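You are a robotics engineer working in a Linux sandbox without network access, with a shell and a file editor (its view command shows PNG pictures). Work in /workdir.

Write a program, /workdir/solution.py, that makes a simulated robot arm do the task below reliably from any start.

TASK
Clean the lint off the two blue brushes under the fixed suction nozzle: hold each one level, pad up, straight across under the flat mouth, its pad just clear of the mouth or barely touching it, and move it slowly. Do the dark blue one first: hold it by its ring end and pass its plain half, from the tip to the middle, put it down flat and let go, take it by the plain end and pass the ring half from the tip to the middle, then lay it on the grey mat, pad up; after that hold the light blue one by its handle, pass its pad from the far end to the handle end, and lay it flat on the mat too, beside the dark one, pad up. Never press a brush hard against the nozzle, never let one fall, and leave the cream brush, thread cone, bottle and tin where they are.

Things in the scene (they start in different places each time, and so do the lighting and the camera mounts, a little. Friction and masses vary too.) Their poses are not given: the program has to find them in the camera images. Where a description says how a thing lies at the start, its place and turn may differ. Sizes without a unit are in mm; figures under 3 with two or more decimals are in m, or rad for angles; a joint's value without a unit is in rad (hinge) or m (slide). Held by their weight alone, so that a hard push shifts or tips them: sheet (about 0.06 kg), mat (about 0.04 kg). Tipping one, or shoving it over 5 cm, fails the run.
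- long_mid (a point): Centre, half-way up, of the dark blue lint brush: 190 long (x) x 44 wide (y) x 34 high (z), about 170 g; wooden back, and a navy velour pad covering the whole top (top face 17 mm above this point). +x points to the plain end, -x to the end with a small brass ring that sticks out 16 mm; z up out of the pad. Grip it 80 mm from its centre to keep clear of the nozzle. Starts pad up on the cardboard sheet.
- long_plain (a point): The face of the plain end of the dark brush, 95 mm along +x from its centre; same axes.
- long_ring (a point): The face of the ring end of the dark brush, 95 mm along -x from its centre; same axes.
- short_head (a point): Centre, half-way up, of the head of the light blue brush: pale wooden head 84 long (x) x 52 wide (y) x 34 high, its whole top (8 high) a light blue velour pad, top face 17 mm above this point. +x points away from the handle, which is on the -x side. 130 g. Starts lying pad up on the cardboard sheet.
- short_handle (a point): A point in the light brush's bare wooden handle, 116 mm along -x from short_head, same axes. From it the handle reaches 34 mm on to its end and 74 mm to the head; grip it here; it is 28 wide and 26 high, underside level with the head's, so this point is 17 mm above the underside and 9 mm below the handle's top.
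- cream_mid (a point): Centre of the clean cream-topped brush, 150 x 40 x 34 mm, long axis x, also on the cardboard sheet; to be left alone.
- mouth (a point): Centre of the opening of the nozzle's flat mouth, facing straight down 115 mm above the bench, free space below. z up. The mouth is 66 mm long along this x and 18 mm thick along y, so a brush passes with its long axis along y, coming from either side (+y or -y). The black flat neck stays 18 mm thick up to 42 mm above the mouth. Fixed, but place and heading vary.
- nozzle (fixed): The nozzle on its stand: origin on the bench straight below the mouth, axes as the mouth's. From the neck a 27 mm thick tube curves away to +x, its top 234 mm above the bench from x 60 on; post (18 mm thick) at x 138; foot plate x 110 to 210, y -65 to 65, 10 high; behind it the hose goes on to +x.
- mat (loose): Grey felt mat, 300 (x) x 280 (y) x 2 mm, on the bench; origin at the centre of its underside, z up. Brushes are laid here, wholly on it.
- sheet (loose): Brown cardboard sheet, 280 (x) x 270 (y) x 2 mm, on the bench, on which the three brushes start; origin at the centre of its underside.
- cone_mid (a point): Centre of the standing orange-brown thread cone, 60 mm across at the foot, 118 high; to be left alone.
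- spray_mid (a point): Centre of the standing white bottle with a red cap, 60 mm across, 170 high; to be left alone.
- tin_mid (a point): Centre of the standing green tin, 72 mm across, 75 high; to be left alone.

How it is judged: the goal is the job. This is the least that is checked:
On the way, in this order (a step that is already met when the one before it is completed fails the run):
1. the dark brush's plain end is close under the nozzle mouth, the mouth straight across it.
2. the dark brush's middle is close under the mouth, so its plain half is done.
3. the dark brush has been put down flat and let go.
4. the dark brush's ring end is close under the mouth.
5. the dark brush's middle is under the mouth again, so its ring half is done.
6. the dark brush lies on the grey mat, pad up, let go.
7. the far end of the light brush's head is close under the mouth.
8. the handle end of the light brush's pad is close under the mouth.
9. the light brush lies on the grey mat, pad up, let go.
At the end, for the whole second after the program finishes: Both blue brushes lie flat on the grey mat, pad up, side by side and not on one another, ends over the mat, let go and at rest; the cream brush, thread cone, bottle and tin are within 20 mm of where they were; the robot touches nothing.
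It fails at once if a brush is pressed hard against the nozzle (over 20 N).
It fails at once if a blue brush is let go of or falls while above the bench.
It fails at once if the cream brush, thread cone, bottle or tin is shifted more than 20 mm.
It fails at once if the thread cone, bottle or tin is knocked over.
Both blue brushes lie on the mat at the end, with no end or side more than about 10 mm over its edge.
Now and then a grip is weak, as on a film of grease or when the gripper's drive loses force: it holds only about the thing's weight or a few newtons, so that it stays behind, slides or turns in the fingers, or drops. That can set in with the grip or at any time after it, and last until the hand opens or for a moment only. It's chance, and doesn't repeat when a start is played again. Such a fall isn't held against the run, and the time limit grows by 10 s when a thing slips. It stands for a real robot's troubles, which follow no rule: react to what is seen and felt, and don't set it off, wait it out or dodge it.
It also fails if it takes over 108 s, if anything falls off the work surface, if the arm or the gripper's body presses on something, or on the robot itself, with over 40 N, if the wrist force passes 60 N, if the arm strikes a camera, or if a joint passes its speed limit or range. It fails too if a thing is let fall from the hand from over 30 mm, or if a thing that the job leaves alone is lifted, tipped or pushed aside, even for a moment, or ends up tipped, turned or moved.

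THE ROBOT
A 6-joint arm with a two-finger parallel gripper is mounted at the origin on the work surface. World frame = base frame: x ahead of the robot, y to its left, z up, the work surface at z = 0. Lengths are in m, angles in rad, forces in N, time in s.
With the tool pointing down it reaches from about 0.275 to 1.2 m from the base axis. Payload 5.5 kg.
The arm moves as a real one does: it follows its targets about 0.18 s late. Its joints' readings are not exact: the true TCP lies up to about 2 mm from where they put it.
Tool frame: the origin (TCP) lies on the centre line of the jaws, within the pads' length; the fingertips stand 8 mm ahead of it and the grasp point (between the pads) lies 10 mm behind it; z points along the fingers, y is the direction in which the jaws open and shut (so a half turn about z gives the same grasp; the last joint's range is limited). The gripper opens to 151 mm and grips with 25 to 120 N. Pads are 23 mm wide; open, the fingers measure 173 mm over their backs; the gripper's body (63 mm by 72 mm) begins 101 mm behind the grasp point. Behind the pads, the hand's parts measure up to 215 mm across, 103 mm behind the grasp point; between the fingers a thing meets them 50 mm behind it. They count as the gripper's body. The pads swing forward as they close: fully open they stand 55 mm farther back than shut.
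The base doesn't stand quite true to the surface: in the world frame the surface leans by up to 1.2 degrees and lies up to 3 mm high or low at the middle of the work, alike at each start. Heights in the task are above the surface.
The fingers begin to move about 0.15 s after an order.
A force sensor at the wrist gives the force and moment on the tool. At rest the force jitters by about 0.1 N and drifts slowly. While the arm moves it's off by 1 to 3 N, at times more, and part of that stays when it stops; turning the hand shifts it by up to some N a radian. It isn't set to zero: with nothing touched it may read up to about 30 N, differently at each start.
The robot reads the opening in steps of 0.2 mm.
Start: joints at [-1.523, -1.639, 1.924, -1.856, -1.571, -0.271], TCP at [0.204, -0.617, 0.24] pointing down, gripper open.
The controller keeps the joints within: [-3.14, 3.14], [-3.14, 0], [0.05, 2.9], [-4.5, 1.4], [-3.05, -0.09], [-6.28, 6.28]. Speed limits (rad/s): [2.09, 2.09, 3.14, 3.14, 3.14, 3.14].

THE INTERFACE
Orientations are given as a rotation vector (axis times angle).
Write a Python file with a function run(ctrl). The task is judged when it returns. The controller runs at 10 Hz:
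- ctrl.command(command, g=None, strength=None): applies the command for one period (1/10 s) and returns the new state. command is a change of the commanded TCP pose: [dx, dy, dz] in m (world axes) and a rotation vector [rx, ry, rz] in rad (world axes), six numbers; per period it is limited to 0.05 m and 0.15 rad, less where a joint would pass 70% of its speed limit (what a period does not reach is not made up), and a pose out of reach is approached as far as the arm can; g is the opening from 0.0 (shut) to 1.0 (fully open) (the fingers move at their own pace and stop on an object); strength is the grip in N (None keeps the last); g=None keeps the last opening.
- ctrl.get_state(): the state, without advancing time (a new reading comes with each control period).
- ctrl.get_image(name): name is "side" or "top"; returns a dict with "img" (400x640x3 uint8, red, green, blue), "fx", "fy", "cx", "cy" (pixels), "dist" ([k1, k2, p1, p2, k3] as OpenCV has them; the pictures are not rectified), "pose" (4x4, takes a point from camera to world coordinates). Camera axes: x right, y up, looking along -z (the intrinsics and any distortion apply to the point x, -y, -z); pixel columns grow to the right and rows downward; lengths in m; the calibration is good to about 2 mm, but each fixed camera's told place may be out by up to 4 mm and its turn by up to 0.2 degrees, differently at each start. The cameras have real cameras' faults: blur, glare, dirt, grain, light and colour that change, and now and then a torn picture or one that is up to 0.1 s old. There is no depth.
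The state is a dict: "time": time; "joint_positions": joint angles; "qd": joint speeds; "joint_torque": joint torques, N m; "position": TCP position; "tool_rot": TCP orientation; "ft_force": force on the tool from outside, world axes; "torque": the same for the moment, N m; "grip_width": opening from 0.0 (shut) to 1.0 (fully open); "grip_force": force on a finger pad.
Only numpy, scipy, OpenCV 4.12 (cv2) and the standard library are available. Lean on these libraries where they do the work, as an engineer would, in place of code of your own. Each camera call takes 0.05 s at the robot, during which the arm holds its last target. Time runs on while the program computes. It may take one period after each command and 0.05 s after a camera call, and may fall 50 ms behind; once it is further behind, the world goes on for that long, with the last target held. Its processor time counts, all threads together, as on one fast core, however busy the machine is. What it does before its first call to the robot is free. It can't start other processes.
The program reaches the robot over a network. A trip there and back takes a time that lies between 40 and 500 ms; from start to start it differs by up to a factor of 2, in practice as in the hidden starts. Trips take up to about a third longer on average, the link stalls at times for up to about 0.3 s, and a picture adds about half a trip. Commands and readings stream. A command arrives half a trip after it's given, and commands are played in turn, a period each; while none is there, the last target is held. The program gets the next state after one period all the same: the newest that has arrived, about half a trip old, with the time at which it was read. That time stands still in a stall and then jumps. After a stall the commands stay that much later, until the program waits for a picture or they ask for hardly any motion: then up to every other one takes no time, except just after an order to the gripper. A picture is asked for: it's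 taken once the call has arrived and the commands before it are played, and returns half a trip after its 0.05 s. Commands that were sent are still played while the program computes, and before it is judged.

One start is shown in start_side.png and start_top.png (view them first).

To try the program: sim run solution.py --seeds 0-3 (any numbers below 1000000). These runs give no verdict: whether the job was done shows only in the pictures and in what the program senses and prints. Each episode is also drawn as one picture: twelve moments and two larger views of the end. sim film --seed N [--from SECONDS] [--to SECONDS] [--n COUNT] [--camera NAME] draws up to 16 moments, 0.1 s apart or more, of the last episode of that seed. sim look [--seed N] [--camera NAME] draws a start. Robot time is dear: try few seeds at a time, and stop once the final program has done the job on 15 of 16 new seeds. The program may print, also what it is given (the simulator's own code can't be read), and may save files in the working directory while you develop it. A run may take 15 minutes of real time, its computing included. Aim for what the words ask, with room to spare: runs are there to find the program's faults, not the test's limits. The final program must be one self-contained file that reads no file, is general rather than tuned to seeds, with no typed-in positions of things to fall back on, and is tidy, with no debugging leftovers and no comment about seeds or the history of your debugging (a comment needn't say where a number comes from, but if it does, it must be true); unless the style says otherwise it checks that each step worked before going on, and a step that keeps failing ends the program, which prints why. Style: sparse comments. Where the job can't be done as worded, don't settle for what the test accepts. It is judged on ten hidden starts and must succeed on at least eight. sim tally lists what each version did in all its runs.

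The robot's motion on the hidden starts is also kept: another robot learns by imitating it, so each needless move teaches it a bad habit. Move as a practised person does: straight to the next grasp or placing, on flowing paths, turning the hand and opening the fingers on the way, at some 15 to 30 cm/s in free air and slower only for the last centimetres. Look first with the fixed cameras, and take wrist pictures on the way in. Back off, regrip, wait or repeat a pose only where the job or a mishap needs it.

View /workdir/start_side.png

View /workdir/start_top.png

```bash
cd /workdir; ls -la; sim --help; sim run --help; sim look --help; nproc; python3 -V
```

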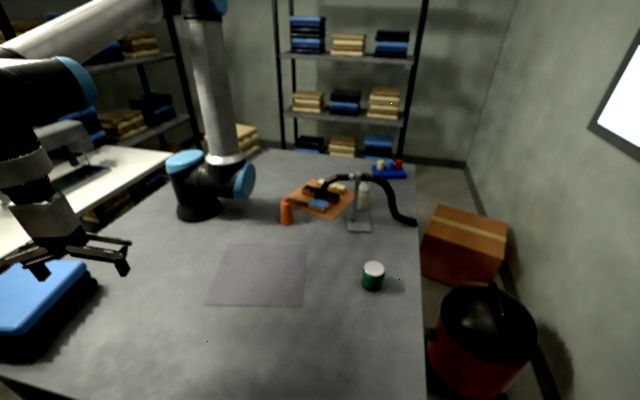

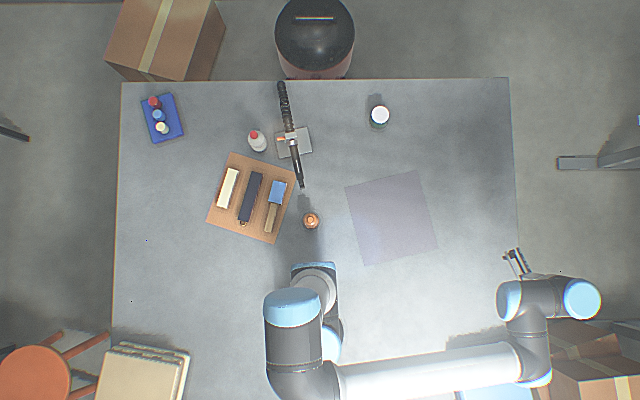

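```text
total 688
drwxr-xr-x  3 agent agent   4096 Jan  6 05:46 .
drwxr-xr-x 23 root  root    4096 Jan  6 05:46 ..
drwxr-xr-x  2 agent agent   4096 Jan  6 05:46 pics
-rw-r--r--  1 agent agent 293908 Jan  1  1970 start_side.png
-rw-r--r--  1 agent agent 394501 Jan  1  1970 start_top.png
usage: sim [-h] {run,look,film,tally} ...

positional arguments:
  {run,look,film,tally}

options:
  -h, --help            show this help message and exit
usage: sim run [-h] [--seeds SEEDS] [--film] program

positional arguments:
  program

options:
  -h, --help     show this help message and exit
  --seeds SEEDS
  --film
usage: sim look [-h] [--seed SEED] [--camera CAMERA]

options:
  -h, --help       show this help message and exit
  --seed SEED
  --camera CAMERA
4
Python 3.13.15
```

```bash
cd /workdir; mkdir -p data; cat > grab.py <<'E'
import numpy as np, pickle, time, os
def run(ctrl):
    s=ctrl.get_state(); 
    out={'s':s,'top':[],'side':[]}
    for i in range(4):
        for n in('top','side'):
            out[n].append(ctrl.get_image(n))
    print(s); print(ctrl.get_state()['time'])
    for n in('top','side'):
        print({k:v for k,v in out[n][0].items() if k!='img'})
    k=len(os.listdir('/workdir/data'))
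    pickle.dump(out,open('/workdir/data/g%d_%d.pkl'%(k,os.getpid()),'wb'))
E
sim run grab.py --seeds 0-1; ls data pics; sim film --help; sim tally
```

```text
seed 0: ran (3.99 s)
  peaks (forces smoothed over 0.04 s; joint_speed as a share of its limit): {'wrist_N': 0.03, 'joint_speed': 0.0}
  printed:
    {'time': 0.0, 'joint_positions': array([-1.52302411, -1.6387132 ,  1.92424591, -1.85629072, -1.57080022,
           -0.27106266]), 'qd': array([ 1.22487677e-03, -6.78900365e-04, -1.95218086e-03, -1.52684447e-03,
           -1.29611965e-03, -8.02271824e-05]), 'joint_torque': array([ 8.12298712e-01, -4.17026368e+01, -4.69185816e+01, -4.47316754e+00,
            1.36538791e-02,  1.58475647e-03]), 'position': array([ 0.20370666, -0.61724153,  0.23998737]), 'tool_rot': array([-2.54588955e+00,  1.84061890e+00,  4.23186511e-05]), 'ft_force': array([  7.5661816 ,  14.68581334, -24.60789767]), 'torque': array([ 0.49416012, -0.0220239 ,  0.13951642]), 'grip_force': 0.0, 'grip_width': 0.9998938992042441}
    2.6
    {'fx': 489.59, 'fy': 489.59, 'cx': 316.41, 'cy': 177.19, 'dist': array([0., 0., 0., 0., 0.]), 'pose': array([[-0.0058654 ,  0.9921897 , -0.12460013,  0.35400194],
           [-0.99981533, -0.00353844,  0.01888852,  0.02555328],
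           [ 0.01830011,  0.12468791,  0.99202723,  1.81483563],
           [ 0.        ,  0.        ,  0.        ,  1.        ]])}
    {'fx': 291.9277777777778, 'fy': 291.9277777777778, 'cx': 324.2888888888889, 'cy': 207.89444444444445, 'dist': array([0., 0., 0., 0., 0.]), 'pose': array([[ 0.97275813, -0.13510712,  0.18838176,  0.78712986],
           [ 0.23181973,  0.56302518, -0.79326053, -0.90765693],
           [ 0.00111147,  0.81532124,  0.57900781,  0.75300892],
           [ 0.        ,  0.        ,  0.        ,  1.        ]])}
seed 1: ran (2.95 s)
  peaks (forces smoothed over 0.04 s; joint_speed as a share of its limit): {'wrist_N': 0.03, 'joint_speed': 0.0}
  printed:
    {'time': 0.0, 'joint_positions': array([-1.52299494, -1.63868647,  1.92420523, -1.85631976, -1.57079198,
           -0.27098551]), 'qd': array([-0.0004366 ,  0.00049233, -0.00159782, -0.00062688,  0.00332726,
            0.00201618]), 'joint_torque': array([ 8.13159346e-01, -4.17078410e+01, -4.69166174e+01, -4.47257815e+00,
            1.80394783e-02,  3.69307434e-03]), 'position': array([ 0.20372958, -0.61727082,  0.24000128]), 'tool_rot': array([ 2.54586693e+00, -1.84069555e+00,  9.92000458e-06]), 'ft_force': array([  2.22663727, -13.89802079,  -6.34271652]), 'torque': array([ 0.04128698, -0.00514603,  0.03592066]), 'grip_force': 0.0, 'grip_width': 0.9998938992042441}
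    1.6
    {'fx': 489.59, 'fy': 489.59, 'cx': 316.41, 'cy': 177.19, 'dist': array([0., 0., 0., 0., 0.]), 'pose': array([[-0.02006612,  0.99130137, -0.13007281,  0.33907251],
           [-0.9997014 , -0.01807909,  0.01643923,  0.03576674],
           [ 0.01394464,  0.13036384,  0.99136815,  1.83737585],
           [ 0.        ,  0.        ,  0.        ,  1.        ]])}
    {'fx': 291.9277777777778, 'fy': 291.9277777777778, 'cx': 324.2888888888889, 'cy': 207.89444444444445, 'dist': array([0., 0., 0., 0., 0.]), 'pose': array([[ 0.97680996, -0.10075971,  0.18891739,  0.78670483],
           [ 0.21191069,  0.58106073, -0.78578768, -0.89287393],
           [-0.03059674,  0.80759885,  0.58893797,  0.76693214],
           [ 0.        ,  0.        ,  0.        ,  1.        ]])}
2 run
data:
g0_860.pkl
g1_861.pkl

pics:
usage: sim film [-h] [--seed SEED] [--from START] [--to STOP] [--n N]
                [--camera CAMERA]

options:
  -h, --help       show this help message and exit
  --seed SEED
  --from START
  --to STOP
  --n N
  --camera CAMERA
version 1, grab.py: 2 runs, on seeds 0-1; peak wrist force 0 N, highest fall 0 mm, largest shift of a thing to be left alone 0 mm
The program as it stands hasn't run.
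```

```bash
cd /workdir; for s in 0 1 2 3 4 5; do sim look --seed $s; done; ls -la . pics; python3 -c "import cv2,scipy,numpy;print(cv2.__version__,scipy.__version__,numpy.__version__)"; python3 -c "import matplotlib"
```

```text
picture: /workdir/pics/look_1.png
picture: /workdir/pics/look_2.png
picture: /workdir/pics/look_3.png
picture: /workdir/pics/look_4.png
picture: /workdir/pics/look_5.png
picture: /workdir/pics/look_6.png
.:
total 696
drwxr-xr-x  4 agent agent   4096 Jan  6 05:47 .
drwxr-xr-x 23 root  root    4096 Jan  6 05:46 ..
drwxr-xr-x  2 agent agent   4096 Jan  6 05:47 data
-rw-r--r--  1 agent agent    462 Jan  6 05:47 grab.py
drwxr-xr-x  2 agent agent   4096 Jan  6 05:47 pics
-rw-r--r--  1 agent agent 293908 Jan  1  1970 start_side.png
-rw-r--r--  1 agent agent 394501 Jan  1  1970 start_top.png

pics:
total 1772
drwxr-xr-x 2 agent agent   4096 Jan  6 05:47 .
drwxr-xr-x 4 agent agent   4096 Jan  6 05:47 ..
-rw-r--r-- 1 agent agent 306464 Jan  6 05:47 look_1.png
-rw-r--r-- 1 agent agent 267920 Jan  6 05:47 look_2.png
-rw-r--r-- 1 agent agent 308883 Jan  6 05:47 look_3.png
-rw-r--r-- 1 agent agent 253100 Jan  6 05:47 look_4.png
-rw-r--r-- 1 agent agent 324378 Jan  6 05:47 look_5.png
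-rw-r--r-- 1 agent agent 334125 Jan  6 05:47 look_6.png
4.12.0 1.16.1 2.3.5
Traceback (most recent call last):
  File "<string>", line 1, in <module>
    import matplotlib
ModuleNotFoundError: No module named 'matplotlib'
```

```bash
cd /workdir; for s in 0 1 2 3 4 5 6 7; do sim look --seed $s --camera top; done;  python3 -c "
import cv2,numpy as np
for i in (1,7): print(cv2.imread(f'pics/look_{i}.png').shape)
L=[cv2.imread(f'pics/look_{i}.png') for i in range(1,7)]
cv2.imwrite('m1.png',np.vstack([np.hstack(L[i:i+2]) for i in (0,2,4)]))
L=[cv2.imread(f'pics/look_{i}.png') for i in range(7,15)]
cv2.imwrite('m2.png',np.vstack([np.hstack(L[i:i+2]) for i in (0,2,4,6)]))
"
```

View /workdir/m1.png

View /workdir/m2.png

```text
picture: /workdir/pics/look_7.png
picture: /workdir/pics/look_8.png
picture: /workdir/pics/look_9.png
picture: /workdir/pics/look_10.png
picture: /workdir/pics/look_11.png
picture: /workdir/pics/look_12.png
picture: /workdir/pics/look_13.png
picture: /workdir/pics/look_14.png
(400, 640, 3)
(400, 640, 3)
```

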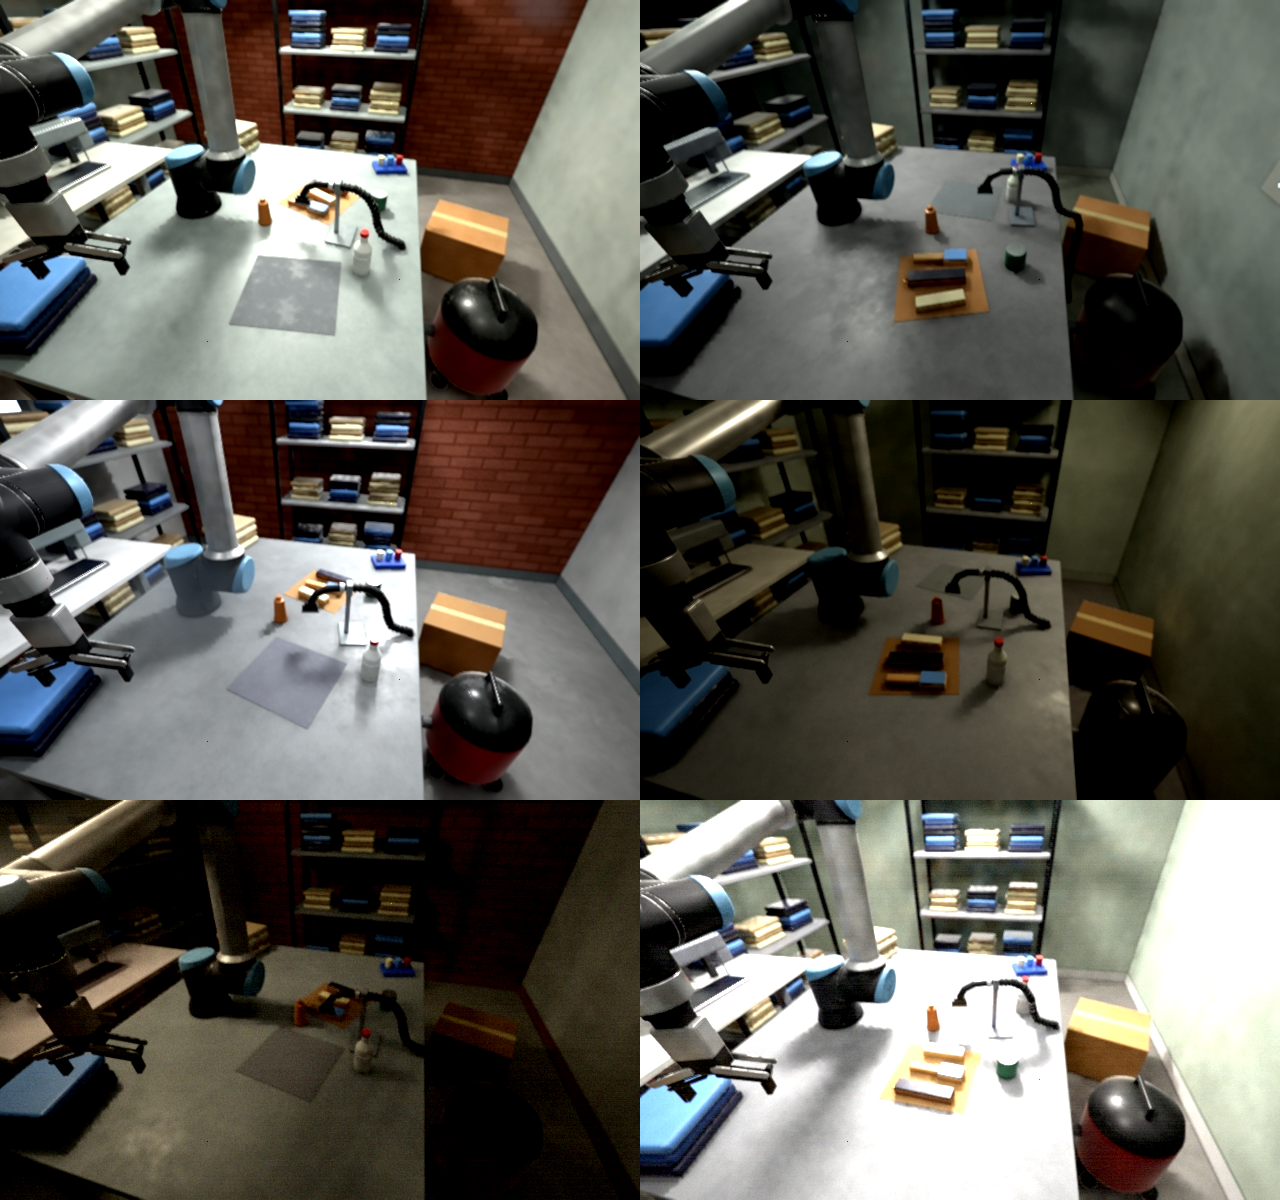

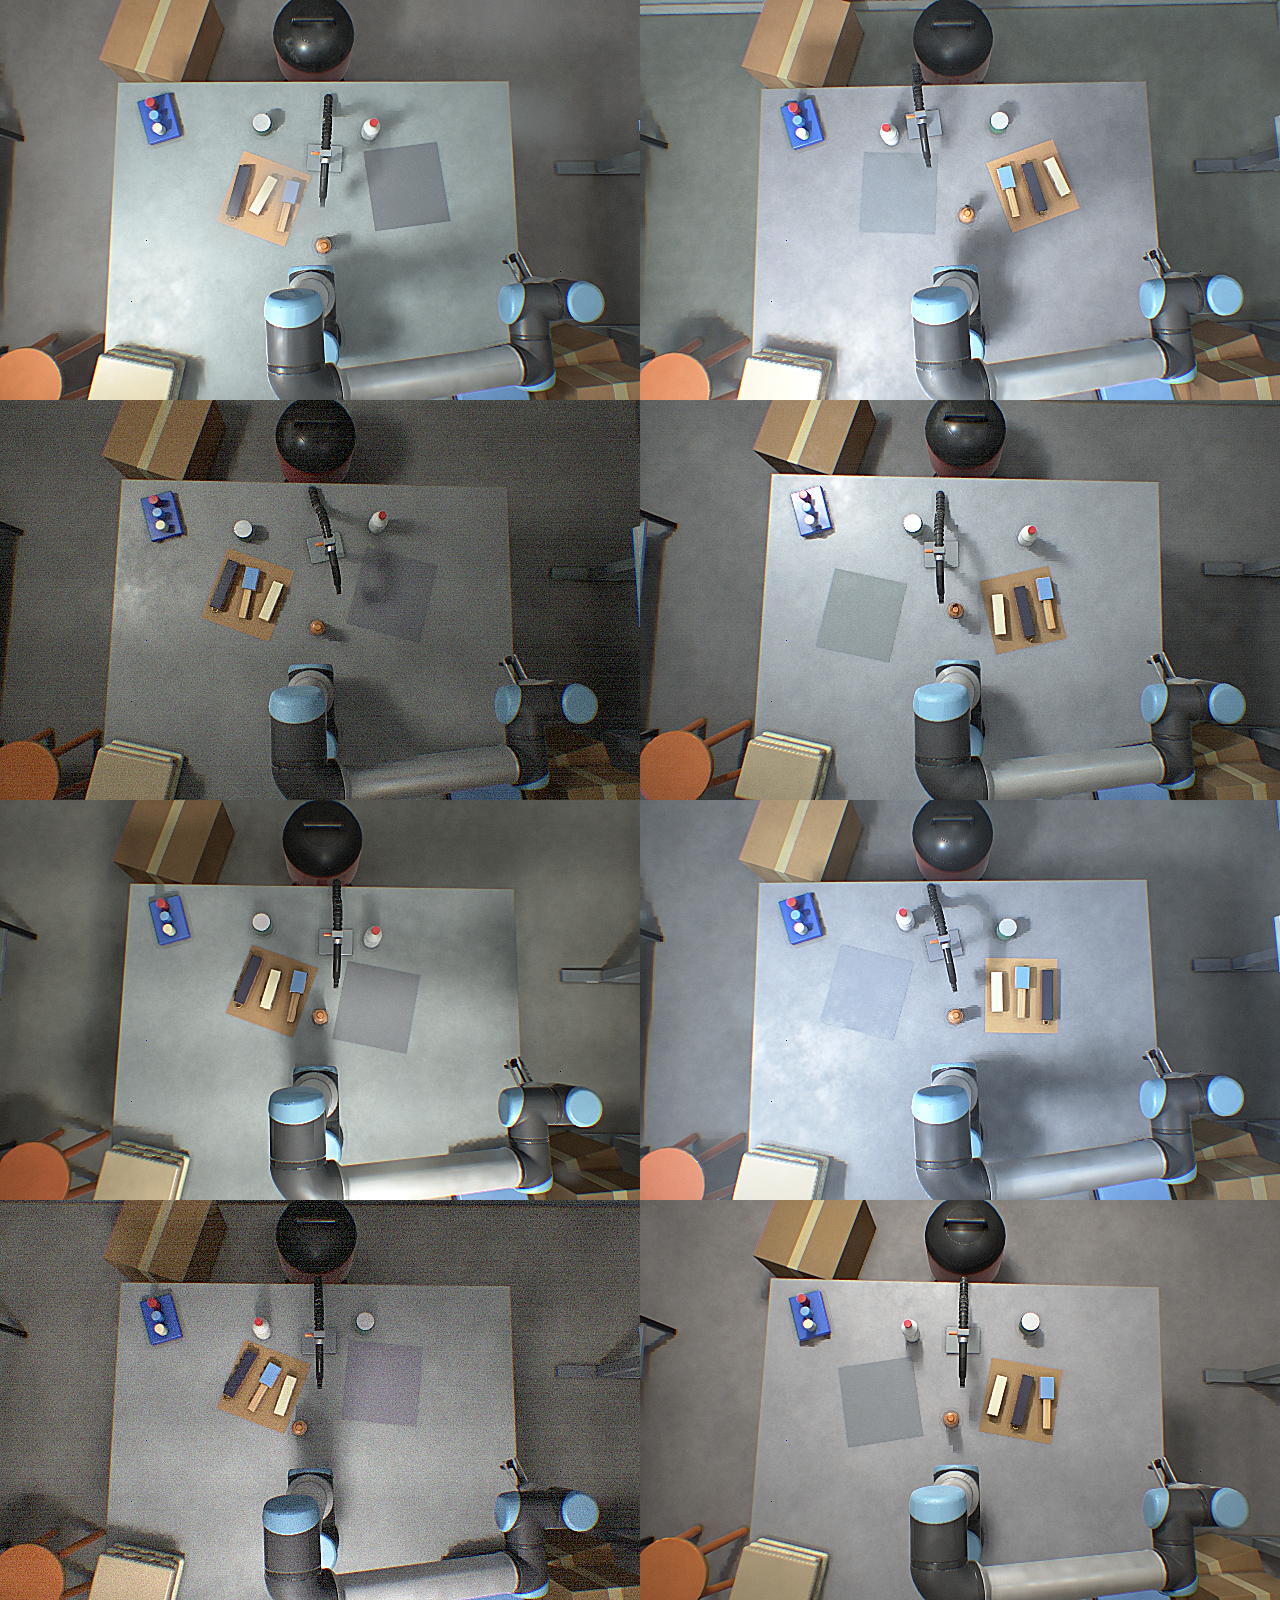

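```bash
cd /workdir; cat > grab.py <<'E'
import numpy as np, pickle, time, os
def run(ctrl):
    s=ctrl.get_state(); 
    out={'s':s,'top':[],'side':[]}
    for n in('top','top','side','top'):
        out[n].append(ctrl.get_image(n))
    k=len(os.listdir('/workdir/data'))
    print(k)
    pickle.dump(out,open('/workdir/data/g%d_%d.pkl'%(k,os.getpid()),'wb'))
E
for s in 2 3 4 5 6 7 8 9 10 11; do sim run grab.py --seeds $s | head -1; done; ls data
cat > viz.py <<'E'
import pickle,glob,cv2,numpy as np
def load(k): return pickle.load(open(glob.glob(f'/workdir/data/g{k}_*')[0],'rb'))
def proj(c,P):
    T=c['pose']; q=(np.asarray(P)-T[:3,3])@T[:3,:3]
    return np.stack([c['cx']+c['fx']*q[...,0]/-q[...,2],c['cy']-c['fy']*q[...,1]/-q[...,2]],-1)
def rect(c,img,z,x0=.25,x1=.95,y0=-.55,y1=.55,r=.001):
    X,Y=np.meshgrid(np.arange(x1,x0,-r),np.arange(y1,y0,-r),indexing='ij')
    uv=proj(c,np.stack([X,Y,X*0+z],-1)).astype('f4')
    return cv2.remap(img,uv[...,0],uv[...,1],cv2.INTER_CUBIC)
E
python3 -c "
from viz import *
L=[]
for k in range(4):
    d=load(k); im=np.mean([c['img'] for c in d['top']],0).astype('u1')
    L.append(rect(d['top'][0],im,0.0)[...,::-1])
cv2.imwrite('m1.png',np.vstack([np.hstack(L[:2]),np.hstack(L[2:])]))
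"
```

View /workdir/m1.png

```text
seed 2: ran (2.29 s)
seed 3: ran (2.53 s)
seed 4: ran (2.2 s)
seed 5: ran (2.13 s)
seed 6: ran (2.65 s)
seed 7: ran (2.35 s)
seed 8: ran (2.41 s)
seed 9: ran (2.19 s)
seed 10: ran (2.5 s)
seed 11: ran (2.57 s)
g0_860.pkl
g10_4295.pkl
g11_4546.pkl
g1_861.pkl
g2_2575.pkl
g3_2778.pkl
g4_2981.pkl
g5_3184.pkl
g6_3435.pkl
g7_3638.pkl
g8_3841.pkl
g9_4044.pkl
```

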